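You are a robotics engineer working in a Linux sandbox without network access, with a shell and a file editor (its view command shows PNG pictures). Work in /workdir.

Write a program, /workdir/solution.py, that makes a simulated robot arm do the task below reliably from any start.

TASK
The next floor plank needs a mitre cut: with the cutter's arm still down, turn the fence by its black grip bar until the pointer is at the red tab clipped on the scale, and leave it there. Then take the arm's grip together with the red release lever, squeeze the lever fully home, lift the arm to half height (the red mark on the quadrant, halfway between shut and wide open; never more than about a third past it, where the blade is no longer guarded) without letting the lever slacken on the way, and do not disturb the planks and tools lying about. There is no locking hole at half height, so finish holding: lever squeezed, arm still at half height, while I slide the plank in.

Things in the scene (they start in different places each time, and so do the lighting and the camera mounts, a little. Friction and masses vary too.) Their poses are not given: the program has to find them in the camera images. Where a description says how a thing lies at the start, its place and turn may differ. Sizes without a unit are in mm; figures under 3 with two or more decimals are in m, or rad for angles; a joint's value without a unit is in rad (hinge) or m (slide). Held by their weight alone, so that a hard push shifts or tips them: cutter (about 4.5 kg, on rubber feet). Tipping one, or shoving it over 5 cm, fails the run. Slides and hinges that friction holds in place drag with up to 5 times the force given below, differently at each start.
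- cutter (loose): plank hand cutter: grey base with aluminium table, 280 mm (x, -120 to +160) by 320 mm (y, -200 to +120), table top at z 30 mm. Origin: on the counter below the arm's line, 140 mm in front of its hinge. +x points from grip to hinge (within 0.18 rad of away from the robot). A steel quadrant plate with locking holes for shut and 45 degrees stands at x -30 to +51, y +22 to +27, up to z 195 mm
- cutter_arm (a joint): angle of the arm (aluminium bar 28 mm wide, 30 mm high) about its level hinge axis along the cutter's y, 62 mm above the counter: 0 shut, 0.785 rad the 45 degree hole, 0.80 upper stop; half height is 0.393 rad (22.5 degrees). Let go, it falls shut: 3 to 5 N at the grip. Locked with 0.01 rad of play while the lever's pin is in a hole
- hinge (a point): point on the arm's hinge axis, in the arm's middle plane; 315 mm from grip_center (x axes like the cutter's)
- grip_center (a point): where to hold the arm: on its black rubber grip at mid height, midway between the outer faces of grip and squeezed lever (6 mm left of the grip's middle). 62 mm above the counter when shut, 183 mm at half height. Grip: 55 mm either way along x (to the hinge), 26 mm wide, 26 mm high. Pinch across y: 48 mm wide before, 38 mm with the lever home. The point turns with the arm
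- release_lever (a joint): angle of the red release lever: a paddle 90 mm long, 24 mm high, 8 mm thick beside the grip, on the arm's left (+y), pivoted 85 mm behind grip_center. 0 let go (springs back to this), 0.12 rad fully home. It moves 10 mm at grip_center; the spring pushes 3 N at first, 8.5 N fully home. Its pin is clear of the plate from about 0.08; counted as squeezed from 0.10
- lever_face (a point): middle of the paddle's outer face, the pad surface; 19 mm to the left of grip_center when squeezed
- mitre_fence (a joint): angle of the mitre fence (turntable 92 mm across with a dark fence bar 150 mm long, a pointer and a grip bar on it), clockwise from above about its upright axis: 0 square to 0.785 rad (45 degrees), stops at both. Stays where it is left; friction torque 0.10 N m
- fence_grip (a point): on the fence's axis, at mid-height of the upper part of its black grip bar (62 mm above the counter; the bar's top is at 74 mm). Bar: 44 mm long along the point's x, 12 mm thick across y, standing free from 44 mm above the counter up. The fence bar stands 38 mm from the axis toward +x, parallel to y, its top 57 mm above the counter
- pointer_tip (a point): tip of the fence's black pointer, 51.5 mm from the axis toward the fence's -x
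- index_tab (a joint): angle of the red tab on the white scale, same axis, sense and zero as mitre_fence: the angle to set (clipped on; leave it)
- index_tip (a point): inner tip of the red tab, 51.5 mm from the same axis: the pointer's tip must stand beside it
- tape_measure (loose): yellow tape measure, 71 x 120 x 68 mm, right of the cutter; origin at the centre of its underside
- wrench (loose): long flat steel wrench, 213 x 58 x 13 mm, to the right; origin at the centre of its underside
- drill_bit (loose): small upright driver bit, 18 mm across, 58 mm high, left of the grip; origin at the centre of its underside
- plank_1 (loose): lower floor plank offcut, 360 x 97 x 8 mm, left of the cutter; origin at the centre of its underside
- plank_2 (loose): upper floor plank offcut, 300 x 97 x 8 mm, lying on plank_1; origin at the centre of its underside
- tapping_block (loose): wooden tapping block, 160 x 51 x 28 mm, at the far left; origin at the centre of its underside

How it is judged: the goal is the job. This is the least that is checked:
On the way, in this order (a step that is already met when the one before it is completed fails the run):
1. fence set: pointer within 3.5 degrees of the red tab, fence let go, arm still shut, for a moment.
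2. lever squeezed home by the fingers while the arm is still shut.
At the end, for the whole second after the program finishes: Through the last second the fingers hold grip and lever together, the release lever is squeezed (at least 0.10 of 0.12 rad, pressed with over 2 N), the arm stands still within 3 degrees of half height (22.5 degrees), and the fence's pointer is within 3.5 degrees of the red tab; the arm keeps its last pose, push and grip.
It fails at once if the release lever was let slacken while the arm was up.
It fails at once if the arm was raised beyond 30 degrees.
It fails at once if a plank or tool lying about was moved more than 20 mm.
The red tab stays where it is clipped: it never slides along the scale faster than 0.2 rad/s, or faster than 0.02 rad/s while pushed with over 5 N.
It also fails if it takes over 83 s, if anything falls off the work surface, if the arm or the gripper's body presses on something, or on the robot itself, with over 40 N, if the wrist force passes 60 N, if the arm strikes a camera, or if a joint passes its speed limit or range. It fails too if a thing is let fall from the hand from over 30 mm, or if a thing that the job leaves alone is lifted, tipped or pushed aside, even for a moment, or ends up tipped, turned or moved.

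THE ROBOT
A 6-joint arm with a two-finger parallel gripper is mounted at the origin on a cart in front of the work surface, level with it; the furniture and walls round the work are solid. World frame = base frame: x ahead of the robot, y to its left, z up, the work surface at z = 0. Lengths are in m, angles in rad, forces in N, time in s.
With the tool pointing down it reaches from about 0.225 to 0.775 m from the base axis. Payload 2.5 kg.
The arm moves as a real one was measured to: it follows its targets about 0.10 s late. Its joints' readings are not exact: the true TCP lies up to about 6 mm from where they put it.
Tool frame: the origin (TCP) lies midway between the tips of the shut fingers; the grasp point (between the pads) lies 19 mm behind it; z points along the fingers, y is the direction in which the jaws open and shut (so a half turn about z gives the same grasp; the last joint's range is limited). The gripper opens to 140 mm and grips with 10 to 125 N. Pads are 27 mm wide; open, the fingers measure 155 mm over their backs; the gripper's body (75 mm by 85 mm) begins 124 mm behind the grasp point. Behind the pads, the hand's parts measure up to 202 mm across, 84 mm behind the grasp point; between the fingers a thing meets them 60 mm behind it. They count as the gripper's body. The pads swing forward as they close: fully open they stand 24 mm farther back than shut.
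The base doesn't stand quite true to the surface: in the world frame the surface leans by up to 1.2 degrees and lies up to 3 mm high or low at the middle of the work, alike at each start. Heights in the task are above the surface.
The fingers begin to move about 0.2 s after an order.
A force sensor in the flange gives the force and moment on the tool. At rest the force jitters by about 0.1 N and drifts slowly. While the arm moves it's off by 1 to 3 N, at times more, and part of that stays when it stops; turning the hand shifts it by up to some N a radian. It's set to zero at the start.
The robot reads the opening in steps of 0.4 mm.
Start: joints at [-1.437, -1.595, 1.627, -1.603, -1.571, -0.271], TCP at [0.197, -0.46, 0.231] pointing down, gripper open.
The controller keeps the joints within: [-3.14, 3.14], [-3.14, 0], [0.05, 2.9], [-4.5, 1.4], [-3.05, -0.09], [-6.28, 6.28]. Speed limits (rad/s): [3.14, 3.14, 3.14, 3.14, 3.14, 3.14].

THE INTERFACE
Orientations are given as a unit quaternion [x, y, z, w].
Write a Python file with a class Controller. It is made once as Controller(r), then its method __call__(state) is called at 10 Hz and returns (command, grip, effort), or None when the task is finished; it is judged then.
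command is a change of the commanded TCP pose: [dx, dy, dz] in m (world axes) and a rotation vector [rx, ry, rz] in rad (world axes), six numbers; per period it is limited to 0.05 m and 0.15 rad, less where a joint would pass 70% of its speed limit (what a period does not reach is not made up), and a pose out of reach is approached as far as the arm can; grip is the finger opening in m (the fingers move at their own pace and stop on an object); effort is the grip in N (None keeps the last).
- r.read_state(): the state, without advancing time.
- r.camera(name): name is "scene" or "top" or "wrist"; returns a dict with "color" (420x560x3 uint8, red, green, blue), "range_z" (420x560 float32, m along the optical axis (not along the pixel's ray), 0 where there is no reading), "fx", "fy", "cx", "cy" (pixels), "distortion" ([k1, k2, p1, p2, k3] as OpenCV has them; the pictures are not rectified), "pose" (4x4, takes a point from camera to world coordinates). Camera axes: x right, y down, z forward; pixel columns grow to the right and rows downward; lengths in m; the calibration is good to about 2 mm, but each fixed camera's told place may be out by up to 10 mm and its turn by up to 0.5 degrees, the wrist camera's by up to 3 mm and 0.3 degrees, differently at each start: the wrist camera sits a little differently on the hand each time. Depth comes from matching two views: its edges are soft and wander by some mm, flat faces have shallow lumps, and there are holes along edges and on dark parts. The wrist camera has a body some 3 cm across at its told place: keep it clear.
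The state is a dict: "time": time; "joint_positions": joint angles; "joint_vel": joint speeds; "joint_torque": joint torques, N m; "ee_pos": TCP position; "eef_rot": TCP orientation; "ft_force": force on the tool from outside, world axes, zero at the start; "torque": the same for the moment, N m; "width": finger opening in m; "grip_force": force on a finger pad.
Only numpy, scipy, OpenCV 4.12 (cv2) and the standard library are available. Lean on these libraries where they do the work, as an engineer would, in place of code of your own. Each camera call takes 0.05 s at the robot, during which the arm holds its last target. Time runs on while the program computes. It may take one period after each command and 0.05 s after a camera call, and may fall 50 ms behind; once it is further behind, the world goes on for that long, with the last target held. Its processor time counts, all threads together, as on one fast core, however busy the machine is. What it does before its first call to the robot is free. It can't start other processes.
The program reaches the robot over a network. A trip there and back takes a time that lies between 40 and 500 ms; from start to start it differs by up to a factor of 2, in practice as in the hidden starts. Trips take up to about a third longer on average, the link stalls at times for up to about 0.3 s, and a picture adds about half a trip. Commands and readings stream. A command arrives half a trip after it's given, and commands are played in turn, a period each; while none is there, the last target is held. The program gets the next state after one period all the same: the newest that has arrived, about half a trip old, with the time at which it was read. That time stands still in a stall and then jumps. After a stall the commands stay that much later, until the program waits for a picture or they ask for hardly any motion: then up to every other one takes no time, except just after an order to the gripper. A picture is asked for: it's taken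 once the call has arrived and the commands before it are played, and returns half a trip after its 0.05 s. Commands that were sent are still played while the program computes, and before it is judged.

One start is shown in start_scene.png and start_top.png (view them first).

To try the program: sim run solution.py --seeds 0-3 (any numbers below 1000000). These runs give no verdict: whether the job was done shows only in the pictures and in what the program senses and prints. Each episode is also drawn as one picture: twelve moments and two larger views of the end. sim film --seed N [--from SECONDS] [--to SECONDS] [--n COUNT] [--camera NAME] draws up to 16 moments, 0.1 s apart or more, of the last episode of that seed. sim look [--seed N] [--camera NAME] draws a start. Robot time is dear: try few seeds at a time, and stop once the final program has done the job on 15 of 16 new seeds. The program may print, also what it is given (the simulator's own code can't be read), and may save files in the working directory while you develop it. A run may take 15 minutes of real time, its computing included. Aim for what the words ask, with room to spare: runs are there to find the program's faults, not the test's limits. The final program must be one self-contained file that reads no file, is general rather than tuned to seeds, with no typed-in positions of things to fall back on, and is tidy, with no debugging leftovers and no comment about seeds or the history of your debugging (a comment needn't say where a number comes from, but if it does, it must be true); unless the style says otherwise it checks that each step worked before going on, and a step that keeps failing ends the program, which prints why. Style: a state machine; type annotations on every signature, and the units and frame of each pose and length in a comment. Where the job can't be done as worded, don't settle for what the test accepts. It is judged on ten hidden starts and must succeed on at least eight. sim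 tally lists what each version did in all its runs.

View /workdir/start_scene.png

View /workdir/start_top.png

```bash
cd /workdir; ls -la; sim --help; sim run --help; sim look --help; sim film --help; nproc; python3 -c "import cv2, scipy, numpy; print(cv2.__version__, scipy.__version__, numpy.__version__)"; python3 -c "import matplotlib"
```

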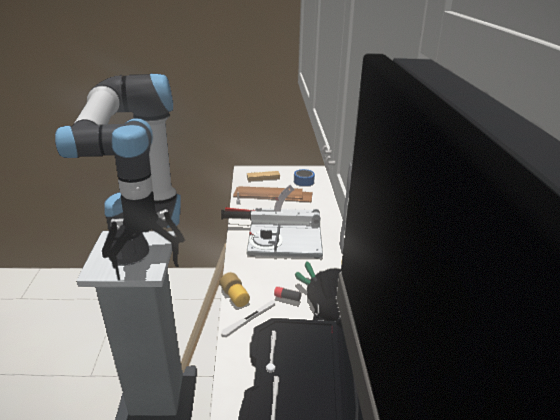

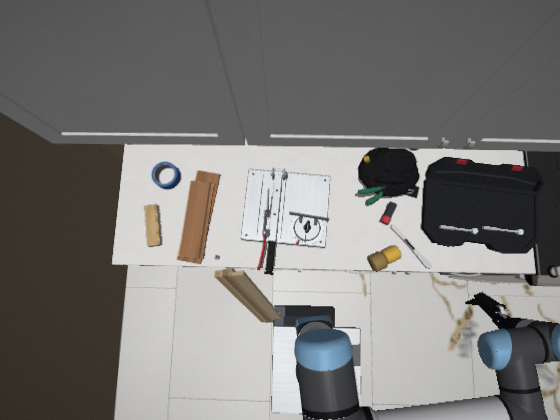

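```text
total 632
drwxr-xr-x  3 agent agent   4096 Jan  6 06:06 .
drwxr-xr-x 23 root  root    4096 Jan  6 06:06 ..
drwxr-xr-x  2 agent agent   4096 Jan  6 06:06 pics
-rw-r--r--  1 agent agent 347051 Jan  1  1970 start_scene.png
-rw-r--r--  1 agent agent 286232 Jan  1  1970 start_top.png
usage: sim [-h] {run,look,film,tally} ...

positional arguments:
  {run,look,film,tally}

options:
  -h, --help            show this help message and exit
usage: sim run [-h] [--seeds SEEDS] [--film] program

positional arguments:
  program

options:
  -h, --help     show this help message and exit
  --seeds SEEDS
  --film
usage: sim look [-h] [--seed SEED] [--camera CAMERA]

options:
  -h, --help       show this help message and exit
  --seed SEED
  --camera CAMERA
usage: sim film [-h] [--seed SEED] [--from START] [--to STOP] [--n N]
                [--camera CAMERA]

options:
  -h, --help       show this help message and exit
  --seed SEED
  --from START
  --to STOP
  --n N
  --camera CAMERA
4
4.12.0 1.16.1 2.3.5
Traceback (most recent call last):
  File "<string>", line 1, in <module>
    import matplotlib
ModuleNotFoundError: No module named 'matplotlib'
```

```bash
cd /workdir; sim look --seed 1 --camera top; sim look --seed 2 --camera wrist; sim look --seed 2; ls -la pics; sim tally
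```

```text
picture: /workdir/pics/look_1.png
picture: /workdir/pics/look_2.png
picture: /workdir/pics/look_3.png
total 892
drwxr-xr-x 2 agent agent   4096 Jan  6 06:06 .
drwxr-xr-x 3 agent agent   4096 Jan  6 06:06 ..
-rw-r--r-- 1 agent agent 289033 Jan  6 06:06 look_1.png
-rw-r--r-- 1 agent agent 250855 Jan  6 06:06 look_2.png
-rw-r--r-- 1 agent agent 358330 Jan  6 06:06 look_3.png
no runs yet
```

View /workdir/pics/look_1.png

View /workdir/pics/look_2.png

View /workdir/pics/look_3.png

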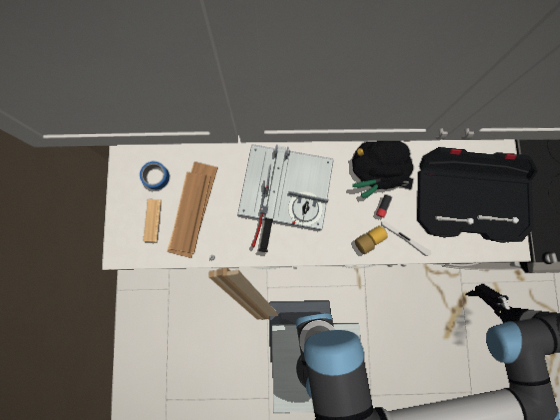

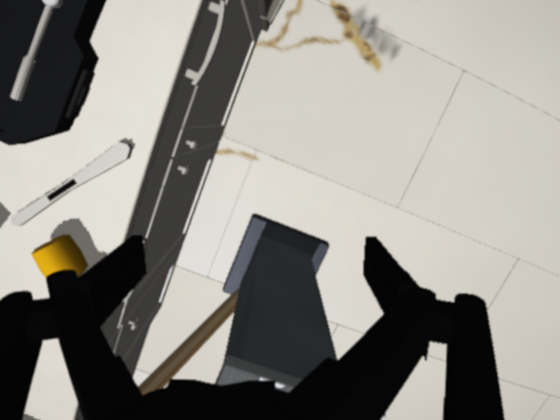

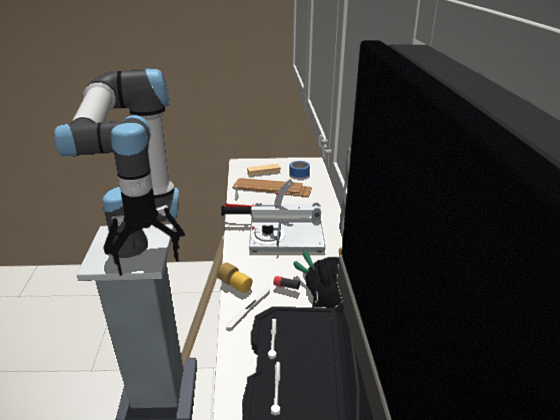

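```bash
cd /workdir; mkdir -p dev data; cat > dev/dump.py <<'E'
import pickle, numpy as np, time
class Controller:
    def __init__(s,r): s.r=r
    def __call__(s,st):
        d={n:s.r.camera(n) for n in("scene","top","wrist")}
        d['st']=st
        print(st, s.r.read_state()['time'])
        for n in("scene","top","wrist"): print(n,{k:v for k,v in d[n].items() if k not in('color','range_z')})
        pickle.dump(d,open('/workdir/data/d%d.pkl'%int(time.time()*10%1e7),'wb'))
        return None
E
sim run dev/dump.py --seeds 0-1; ls data pics
```

```text
seed 0: ran (2.38 s)
  peaks (forces smoothed over 0.04 s; joint_speed as a share of its limit): {'wrist_N': 0.03, 'joint_speed': 0.0}
  printed:
    {'time': 0.0, 'joint_positions': array([-1.437312, -1.5945  ,  1.627212, -1.6035  , -1.5708  , -0.27132 ]), 'joint_vel': array([ 0.00124925, -0.00081188, -0.00307836, -0.00056592, -0.0027736 ,
            0.00023497]), 'joint_torque': array([-4.96121875e-02, -2.26875479e+01, -2.37102694e+01, -2.67857266e+00,
           -2.79853646e-02,  1.30829113e-02]), 'ee_pos': array([ 0.19691723, -0.4595954 ,  0.23119296]), 'eef_rot': array([ 8.34817019e-01, -5.50527516e-01, -4.11926885e-06, -1.93354891e-06]), 'ft_force': array([0., 0., 0.]), 'torque': array([-6.57360591e-05, -9.24927352e-04,  5.59498174e-04]), 'grip_force': 0.0, 'width': 0.13986} 0.9833
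    scene {'fx': 452.6567043231767, 'fy': 452.6567043231767, 'cx': 276.58300091236595, 'cy': 211.15966279295625, 'distortion': array([-0.09963774,  0.        ,  0.        ,  0.        ,  0.        ]), 'pose': array([[ 0.99698621, -0.05497229,  0.05474078,  0.46228958],
           [-0.07492228, -0.49919087,  0.86324685, -1.40804285],
           [-0.02012856, -0.86474651, -0.50180506,  0.97457719],
           [ 0.        ,  0.        ,  0.        ,  1.        ]])}
    top {'fx': 361.955901057412, 'fy': 361.955901057412, 'cx': 275.64036216315185, 'cy': 210.8705756394489, 'distortion': array([-0.03044067,  0.        ,  0.        ,  0.        ,  0.        ]), 'pose': array([[-2.99725551e-04, -9.80370039e-01,  1.97166164e-01,
             3.28308611e-01],
           [-9.99977789e-01, -1.01894425e-03, -6.58663374e-03,
             1.69794493e-01],
           [ 6.65823971e-03, -1.97163759e-01, -9.80347959e-01,
             1.35643263e+00],
           [ 0.00000000e+00,  0.00000000e+00,  0.00000000e+00,
             1.00000000e+00]])}
    wrist {'fx': 337.63673310707406, 'fy': 337.63673310707406, 'cx': 279.03906585808045, 'cy': 204.90046660134146, 'distortion': array([-0.06721841,  0.        ,  0.        ,  0.        ,  0.        ]), 'pose': array([[-9.19365967e-01, -3.81746677e-01, -9.50562636e-02,
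             2.13323180e-01],
           [-3.93403223e-01,  8.92339531e-01,  2.21278252e-01,
            -5.39773546e-01],
           [ 3.50224370e-04,  2.40831135e-01, -9.70566969e-01,
             4.55361730e-01],
           [ 0.00000000e+00,  0.00000000e+00,  0.00000000e+00,
             1.00000000e+00]])}
seed 1: ran (2.36 s)
  peaks (forces smoothed over 0.04 s; joint_speed as a share of its limit): {'wrist_N': 0.03, 'joint_speed': 0.0}
  printed:
    {'time': 0.0, 'joint_positions': array([-1.4373  , -1.5945  ,  1.6272  , -1.603512, -1.5708  , -0.271296]), 'joint_vel': array([-0.00056082,  0.0004641 , -0.0026923 ,  0.00041453,  0.00226326,
            0.00251886]), 'joint_torque': array([-4.25886228e-02, -2.27300194e+01, -2.36942392e+01, -2.67376272e+00,
            7.80515771e-03,  3.02887237e-02]), 'ee_pos': array([ 0.19692387, -0.45960137,  0.23120006]), 'eef_rot': array([ 8.34813715e-01, -5.50532524e-01,  3.76167303e-06,  7.11584602e-06]), 'ft_force': array([0., 0., 0.]), 'torque': array([0.01072043, 0.00714654, 0.00403958]), 'grip_force': 0.0, 'width': 0.13986} 0.9583
    scene {'fx': 452.6567043231767, 'fy': 452.6567043231767, 'cx': 276.58300091236595, 'cy': 211.15966279295625, 'distortion': array([-0.09963774,  0.        ,  0.        ,  0.        ,  0.        ]), 'pose': array([[ 0.99743441, -0.02891413,  0.06548714,  0.4802004 ],
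           [-0.0711146 , -0.50505398,  0.860153  , -1.38849484],
           [ 0.00820396, -0.8626033 , -0.50581444,  0.97347184],
           [ 0.        ,  0.        ,  0.        ,  1.        ]])}
    top {'fx': 361.955901057412, 'fy': 361.955901057412, 'cx': 275.64036216315185, 'cy': 210.8705756394489, 'distortion': array([-0.03044067,  0.        ,  0.        ,  0.        ,  0.        ]), 'pose': array([[-0.01893864, -0.98466513,  0.17342406,  0.3232003 ],
           [-0.9998063 ,  0.01772195, -0.00856161,  0.16057861],
           [ 0.0053569 , -0.17355261, -0.98481003,  1.34877322],
           [ 0.        ,  0.        ,  0.        ,  1.        ]])}
    wrist {'fx': 337.63673310707406, 'fy': 337.63673310707406, 'cx': 279.03906585808045, 'cy': 204.90046660134146, 'distortion': array([-0.06721841,  0.        ,  0.        ,  0.        ,  0.        ]), 'pose': array([[-9.19365949e-01, -3.81746742e-01, -9.50561810e-02,
             2.13322408e-01],
           [-3.93403266e-01,  8.92339508e-01,  2.21278268e-01,
            -5.39773756e-01],
           [ 3.50127974e-04,  2.40831117e-01, -9.70566974e-01,
             4.55363195e-01],
           [ 0.00000000e+00,  0.00000000e+00,  0.00000000e+00,
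             1.00000000e+00]])}
2 run
data:
d2156355.pkl
d2156369.pkl

pics:
look_1.png
look_2.png
look_3.png
```

```bash
cd /workdir; cat > dev/u.py <<'E'
import pickle, numpy as np, cv2, glob
from scipy.spatial.transform import Rotation as Rot
def K(c): return np.array([[c['fx'],0,c['cx']],[0,c['fy'],c['cy']],[0,0,1]])
def cloud(c):
    h,w=c['range_z'].shape
    uv=np.stack(np.meshgrid(np.arange(w),np.arange(h)),-1).reshape(-1,1,2).astype(np.float32)
    n=cv2.undistortPoints(uv,K(c),c['distortion']).reshape(h,w,2)
    z=c['range_z']
    p=np.dstack([n*z[...,None],z])
    P=p@c['pose'][:3,:3].T+c['pose'][:3,3]
    P[z<=0]=np.nan
    return P
def proj(c,P):
    T=np.linalg.inv(c['pose'])
    return cv2.projectPoints(np.asarray(P,float).reshape(-1,3),cv2.Rodrigues(T[:3,:3])[0],T[:3,3],K(c),c['distortion'])[0].reshape(-1,2)
def zimg(P,lo,hi):
    z=P[...,2]; im=cv2.applyColorMap(np.clip((np.nan_to_num(z,nan=lo)-lo)/(hi-lo)*255,0,255).astype(np.uint8),cv2.COLORMAP_TURBO); im[np.isnan(z)]=0
    return im
E
cat > dev/v1.py <<'E'
from u import *
rows=[]
for f in sorted(glob.glob('../data/d*.pkl')):
    d=pickle.load(open(f,'rb'));c=d['top'];P=cloud(c)
    s=(slice(130,300),slice(190,370))
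    rows.append(np.hstack([cv2.resize(x[s],None,fx=4,fy=4,interpolation=cv2.INTER_CUBIC) for x in (c['color'][...,::-1],zimg(P,-.02,.12))]))
    for uv in [(285,200),(305,227),(270,255),(230,150),(230,262),(120,150),(120,260),(350,150),(350,260),(250,100),(250,135),(228,275)]: print(uv,P[uv[1],uv[0]])
    R=Rot.from_quat(d['st']['eef_rot']).as_matrix();T=np.eye(4);T[:3,:3]=R;T[:3,3]=d['st']['ee_pos']
    print(np.linalg.inv(T)@d['wrist']['pose'])
cv2.imwrite('../pics/a.png',np.vstack(rows))
P=np.concatenate([cloud(d[n]).reshape(-1,3) for n in('top','scene')]);P=P[~np.isnan(P[:,0])]
im=np.zeros((900,1400,3),np.uint8)
m=(abs(P[:,1]-.2)<.6)
for p in P[m]: 
    u,v=int(p[0]*500+200),int(700-p[2]*500)
    if 0<=u<700 and 0<=v<900: im[v,u]=255
for p in P[(P[:,2]>0.08)]: 
    u,v=int(1050-p[1]*350),int(600-p[0]*350)
    if 700<=u<1400 and 0<=v<900: im[v,u]=cv2.applyColorMap(np.uint8([[min(255,p[2]*255)]]),cv2.COLORMAP_TURBO)[0,0]
for x in np.arange(0,1,.1): cv2.line(im,(int(x*500+200),695),(int(x*500+200),705),(0,0,255)); cv2.line(im,(195,int(700-x*500)),(205,int(700-x*500)),(0,0,255))
cv2.imwrite('../pics/b.png',im)
E
cd dev; python3 v1.py
```

View /workdir/pics/a.png

View /workdir/pics/b.png

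```text
(285, 200) [0.59648972 0.11341464 0.02697005]
(305, 227) [0.49564534 0.04081997 0.01214841]
(270, 255) [ 0.39529207  0.17293206 -0.00401548]
(230, 150) [0.80440694 0.32213086 0.0018273 ]
(230, 262) [0.3720069  0.32093471 0.00077639]
(120, 150) [ 0.81522398  0.75556528 -0.00414578]
(120, 260) [ 0.38612686  0.73007769 -0.00102385]
(350, 150) [ 0.79628994 -0.14598743  0.00278888]
(350, 260) [ 0.37101281 -0.12384506 -0.00308953]
(250, 100) [0.66549403 0.20147991 0.6804847 ]
(250, 135) [0.6706716  0.21399955 0.48458619]
(228, 275) [ 0.32502993  0.35280008 -0.1971049 ]
[[-4.61868644e-04 -9.70563491e-01 -2.40844963e-01  8.01545556e-02]
 [ 9.99999835e-01 -5.30737121e-04  2.21077930e-04  1.65025771e-02]
 [-3.42395530e-04 -2.40844821e-01  9.70563576e-01 -2.24161874e-01]
 [ 0.00000000e+00  0.00000000e+00  0.00000000e+00  1.00000000e+00]]
(285, 200) [0.63721596 0.12560582 0.02832112]
(305, 227) [0.53216596 0.05319383 0.04303211]
(270, 255) [0.43287031 0.18175993 0.00274423]
(230, 150) [0.83976838 0.33898309 0.01814546]
(230, 262) [0.40698876 0.33033222 0.00081594]
(120, 150) [0.8375186  0.76754613 0.02493892]
(120, 260) [0.41335981 0.74134987 0.00104218]
(350, 150) [nan nan nan]
(350, 260) [ 0.41408124 -0.11599462  0.00401355]
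(250, 100) [0.6778272  0.21522266 0.71107724]
(250, 135) [0.68386314 0.22676367 0.52758788]
(228, 275) [ 0.36387919  0.36110142 -0.1982727 ]
[[-4.73923309e-04 -9.70569049e-01 -2.40822542e-01  8.01573849e-02]
 [ 9.99999827e-01 -5.44001424e-04  2.24512696e-04  1.64975577e-02]
 [-3.48912880e-04 -2.40822394e-01  9.70569139e-01 -2.24169470e-01]
 [ 0.00000000e+00  0.00000000e+00  0.00000000e+00  1.00000000e+00]]
```

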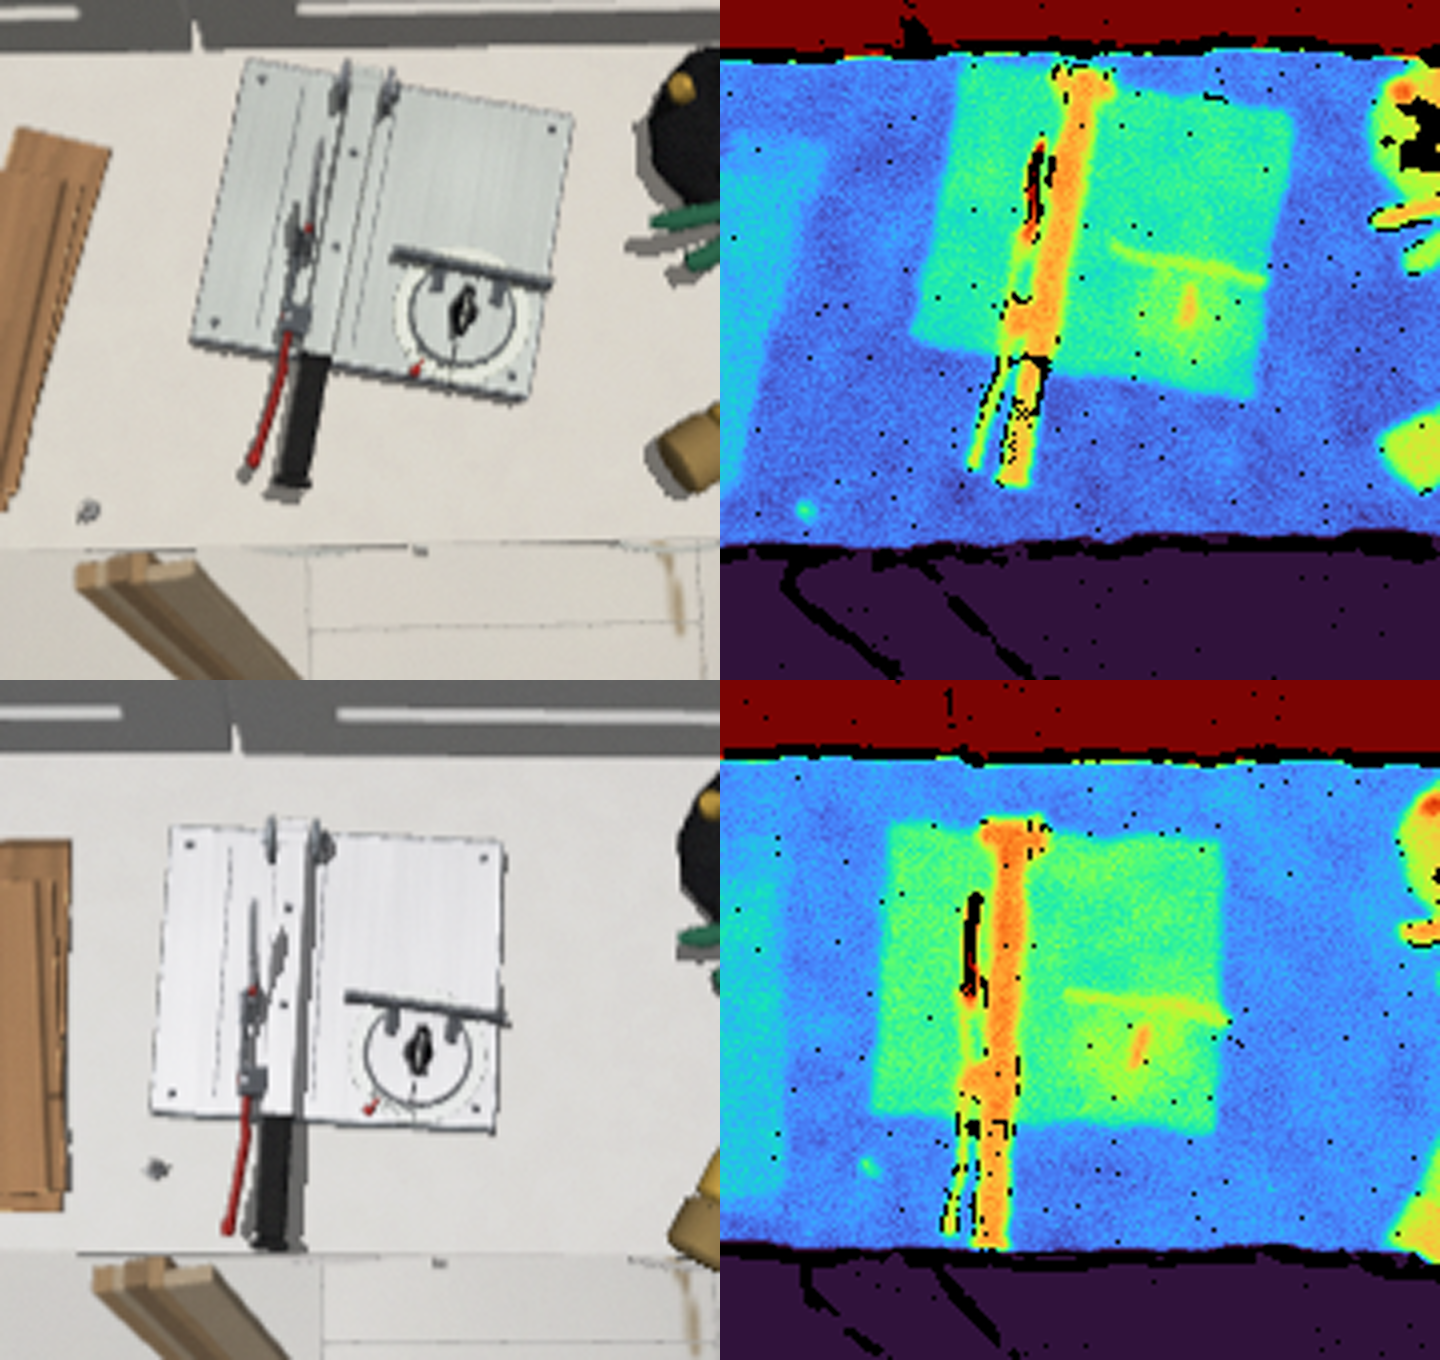

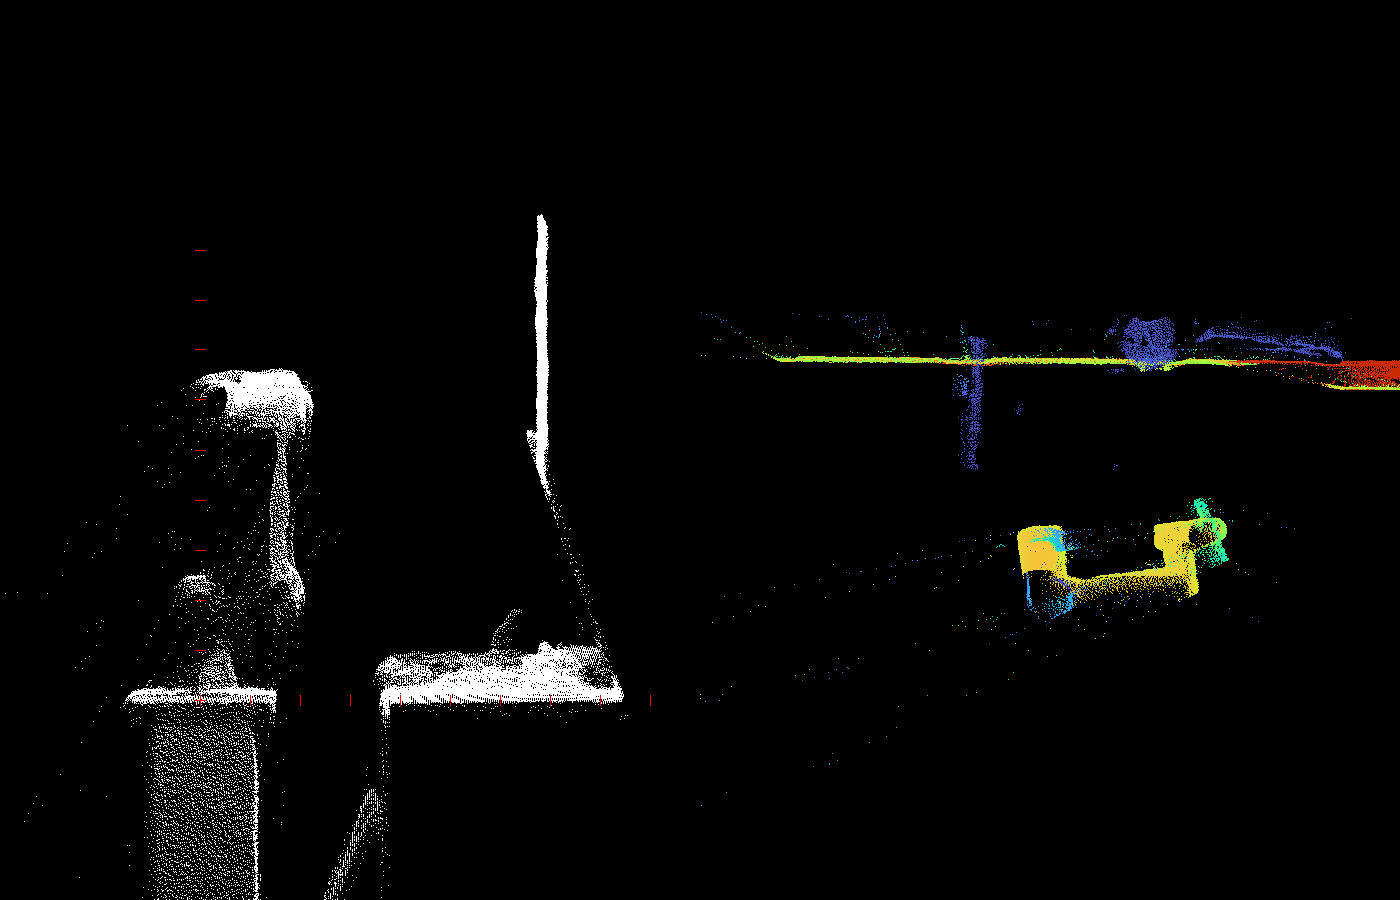

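```bash
cd /workdir; cat > dev/coarse.py <<'E'
from u import *
def fit_plane(p,tols):
    c=np.array([0,0,np.median(p[:,2])]);A=np.c_[p[:,:2],np.ones(len(p))]
    for t in tols:
        m=abs(A@c-p[:,2])<t; c=np.linalg.lstsq(A[m],p[m,2],rcond=None)[0]
    return c
def coarse(c):
    P=cloud(c).reshape(-1,3);P=P[~np.isnan(P[:,0])]
    P=P[(P[:,0]>.15)&(P[:,0]<1)&(abs(P[:,1])<.8)&(P[:,2]>-.03)&(P[:,2]<.13)]
    low=P[P[:,2]<np.percentile(P[:,2],60)]
    pl=fit_plane(low,(.015,.008,.005))
    h=P[:,2]-P[:,:2]@pl[:2]-pl[2]
    g=.005
    ij=((P[:,:2]-[.15,-.8])/g).astype(int);sh=(170,320);k=ij[:,0]*320+ij[:,1]
    n=np.bincount(k,minlength=170*320);H=(np.bincount(k,h,170*320)/np.maximum(n,1)).reshape(sh).astype(np.float32)
    H=np.clip(cv2.medianBlur(H,3),0,.08)
    a=(np.arange(-50,51)*g);X,Y=np.meshgrid(a,a,indexing='ij');best=[]
    for yaw in np.arange(-.5,.5,.02):
        x=np.cos(yaw)*X+np.sin(yaw)*Y;y=-np.sin(yaw)*X+np.cos(yaw)*Y-.04
        T=np.where((x>-.12)&(x<.16)&(y>-.2)&(y<.12),.03,0);T[(x>-.23)&(x<.15)&(abs(y)<.014)]=.075
        M=((x>-.23)&(x<.18)&(y>-.225)&(y<.145))
        r=cv2.matchTemplate(H,T.astype(np.float32),cv2.TM_SQDIFF,mask=M.astype(np.float32))/M.sum()
        v,_,l,_=cv2.minMaxLoc(r);best.append((v,yaw,l))
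    v,yaw,l=min(best)
    o=np.array([.15+(l[1]+50.5)*g,-.8+(l[0]+50.5)*g])+.04*np.array([-np.sin(yaw),np.cos(yaw)])
    return np.r_[o,o@pl[:2]+pl[2]],yaw,np.sqrt(v),pl
if __name__=='__main__':
    import time
    for f in sorted(glob.glob('../data/d*.pkl')):
        d=pickle.load(open(f,'rb'));t=time.process_time();print(coarse(d['top']),time.process_time()-t)
E
cd dev; python3 coarse.py
cat u.py > c1.py; sed -e '/^from u/d' -e '/^if __name__/,$d' coarse.py >> c1.py; cat >> c1.py <<'E'
import time
def down(yaw,tilt=0): return Rot.from_euler('z',yaw)*Rot.from_euler('y',-tilt)*Rot.from_euler('y',np.pi)
class Controller:
    def __init__(s,r): s.r=r;s.g=s.run();s.w=.14;s.log=[]
    def __call__(s,st):
        s.st=st;s.log.append((st,getattr(s,'p',None)))
        return next(s.g,None)
    def move(s,p,R,T):
        n=int(T*10);p0=s.p;R0=s.R;rv=(R*R0.inv()).as_rotvec();u0=0
        for i in range(1,n+1):
            u=(1-np.cos(np.pi*i/n))/2
            yield np.r_[(p-p0)*(u-u0),rv*(u-u0)],s.w,40
            u0=u;s.p=p0+u*(p-p0)
        s.p=p;s.R=R
    def wait(s,n):
        for i in range(n): yield np.zeros(6),s.w,40
    def run(s):
        s.p=s.st['ee_pos'];s.R=Rot.from_quat(s.st['eef_rot'])
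        top=s.r.camera('top');o,yaw,v,pl=coarse(top);print(o,yaw,v,pl)
        Rz=Rot.from_euler('z',yaw);D={'top':top,'o':o,'yaw':yaw,'v':[]}
        for p,tilt,w,T in [([-.03,-.1,.22],0,.14,4),([-.055,-.135,.12],0,.14,1.5),([-.055,-.135,.12],0,.05,1),([-.15,-.05,.16],0,.14,1.5),([-.19,0,.13],.26,.08,1.5)]:
            s.w=w
            yield from s.move(o+Rz.apply(p),down(yaw,tilt),T)
            yield from s.wait(5)
            c=s.r.camera('wrist');yield from s.wait(1);c['st']=s.st;D['v'].append(c)
            print(s.st['time'],s.st['ee_pos']-s.p,(Rot.from_quat(s.st['eef_rot'])*s.R.inv()).as_rotvec(),s.st['joint_positions'],s.st['ft_force'],s.st['width'])
        D['log']=s.log
        pickle.dump(D,open('/workdir/data/w%d.pkl'%int(time.time()*10%1e7),'wb'))
E
cd ..; sim run dev/c1.py --seeds 2-3
```

```text
(array([0.64044677, 0.15170266, 0.00076052]), np.float64(-0.19999999999999973), np.float64(0.010049828729369135), array([ 0.00930336,  0.00071797, -0.0053067 ])) 0.4478834140000001
(array([0.60909957, 0.217468  , 0.00556407]), np.float64(-0.03999999999999959), np.float64(0.009888945965531259), array([ 0.0088415 , -0.00377112,  0.00099882])) 0.35908024299999974
seed 2: ran (16.85 s, 0.07 s of it while the program computed)
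  peaks (forces smoothed over 0.04 s; joint_speed as a share of its limit): {'wrist_N': 0.46, 'joint_speed': 0.43}
  printed:
    [ 0.59489856  0.13742802 -0.00120155] -0.05999999999999961 0.010353194342550168 [ 0.01118268 -0.00242269 -0.00752116]
    5.4667 [-4.04594218e-06 -7.95881268e-06  2.26910093e-06] [-1.58509866e-07  2.06554085e-05 -7.34637288e-06] [-0.171108 -1.446456  1.502736 -1.627056 -1.5708    3.030492] [-3.4048285  -0.76725071  0.02416543] 0.13986
    8.0417 [-7.99660027e-06 -5.67674685e-06  2.62537067e-06] [ 1.33460794e-06  2.06128564e-05 -1.93463729e-05] [-0.243444 -1.4703    1.789968 -1.890444 -1.5708    2.958168] [-3.44156774 -0.00757171  0.39131378] 0.13986
    10.1167 [ 1.30123211e-06 -5.87272958e-06  7.77935534e-06] [-1.32040282e-05  1.18591109e-05  4.65365505e-06] [-0.243432 -1.470288  1.789944 -1.890444 -1.570812  2.958156] [-3.39637843 -0.22099741  0.21693777] 0.049896
    12.6917 [ 2.94583478e-07 -8.00490669e-06 -3.47733921e-06] [-1.28488584e-05  3.35496328e-05  4.65384312e-06] [-0.085692 -1.691016  1.902456 -1.782204 -1.570812  3.115896] [-2.98939905 -0.91925894 -0.16645129] 0.13986
    15.2667 [-8.74704057e-06 -1.25634239e-05  1.11224915e-06] [-1.05353016e-05  3.51361228e-05 -2.18053362e-05] [ 0.062544 -1.909164  2.242644 -2.162376 -1.60224   3.260076] [-3.28451269 -0.59337079 -0.25833154] 0.080136
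seed 3: ran (16.21 s, 0.12 s of it while the program computed)
  peaks (forces smoothed over 0.04 s; joint_speed as a share of its limit): {'wrist_N': 0.47, 'joint_speed': 0.39}
  printed:
    [0.56974208 0.1883421  0.00496591] 0.46000000000000085 0.009623771710668702 [ 0.00556172 -0.01071005  0.00381432]
    5.35 [-2.79063352e-06 -4.08060415e-06 -8.67698490e-06] [8.99109468e-06 7.60468559e-06 1.26535551e-05] [-0.08334  -1.366452  1.392816 -1.597152 -1.570788  2.59824 ] [-0.20581088 -2.4340369  -0.5116805 ] 0.13986
    7.8083 [-5.93703205e-06  1.06435617e-05 -2.66289222e-06] [2.13861106e-05 5.01481579e-06 3.66535052e-05] [-0.158448 -1.357524  1.640736 -1.854    -1.570776  2.523108] [-0.05240307 -2.52999926  0.03621728] 0.13986
    9.7667 [-2.96416278e-06  5.98979699e-06 -8.25904129e-06] [9.53642358e-06 6.90852023e-06 2.46535551e-05] [-0.158448 -1.357512  1.640736 -1.854012 -1.570788  2.52312 ] [ 0.26253836 -2.47397009  0.24623486] 0.049896
    12.2333 [ 2.63954030e-07 -3.68934977e-07  4.18302986e-06] [-5.61948642e-06 -1.50851969e-05  2.46535610e-05] [-0.126372 -1.66536   1.863768 -1.76922  -1.5708    2.555196] [ 0.24009554 -2.7511344  -0.41548377] 0.13986
    14.7 [-1.07414701e-06 -5.83087972e-06  3.13025171e-06] [ 7.97031321e-06 -5.50593205e-06  1.09886734e-05] [-0.223116 -2.0043    2.266524 -2.036496 -1.407792  2.475144] [ 0.29733304 -2.35495351  0.08514444] 0.080136
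seed 2 drawn, picture: /workdir/pics/film_4_2.png
seed 3 drawn, picture: /workdir/pics/film_4_3.png
2 run
```

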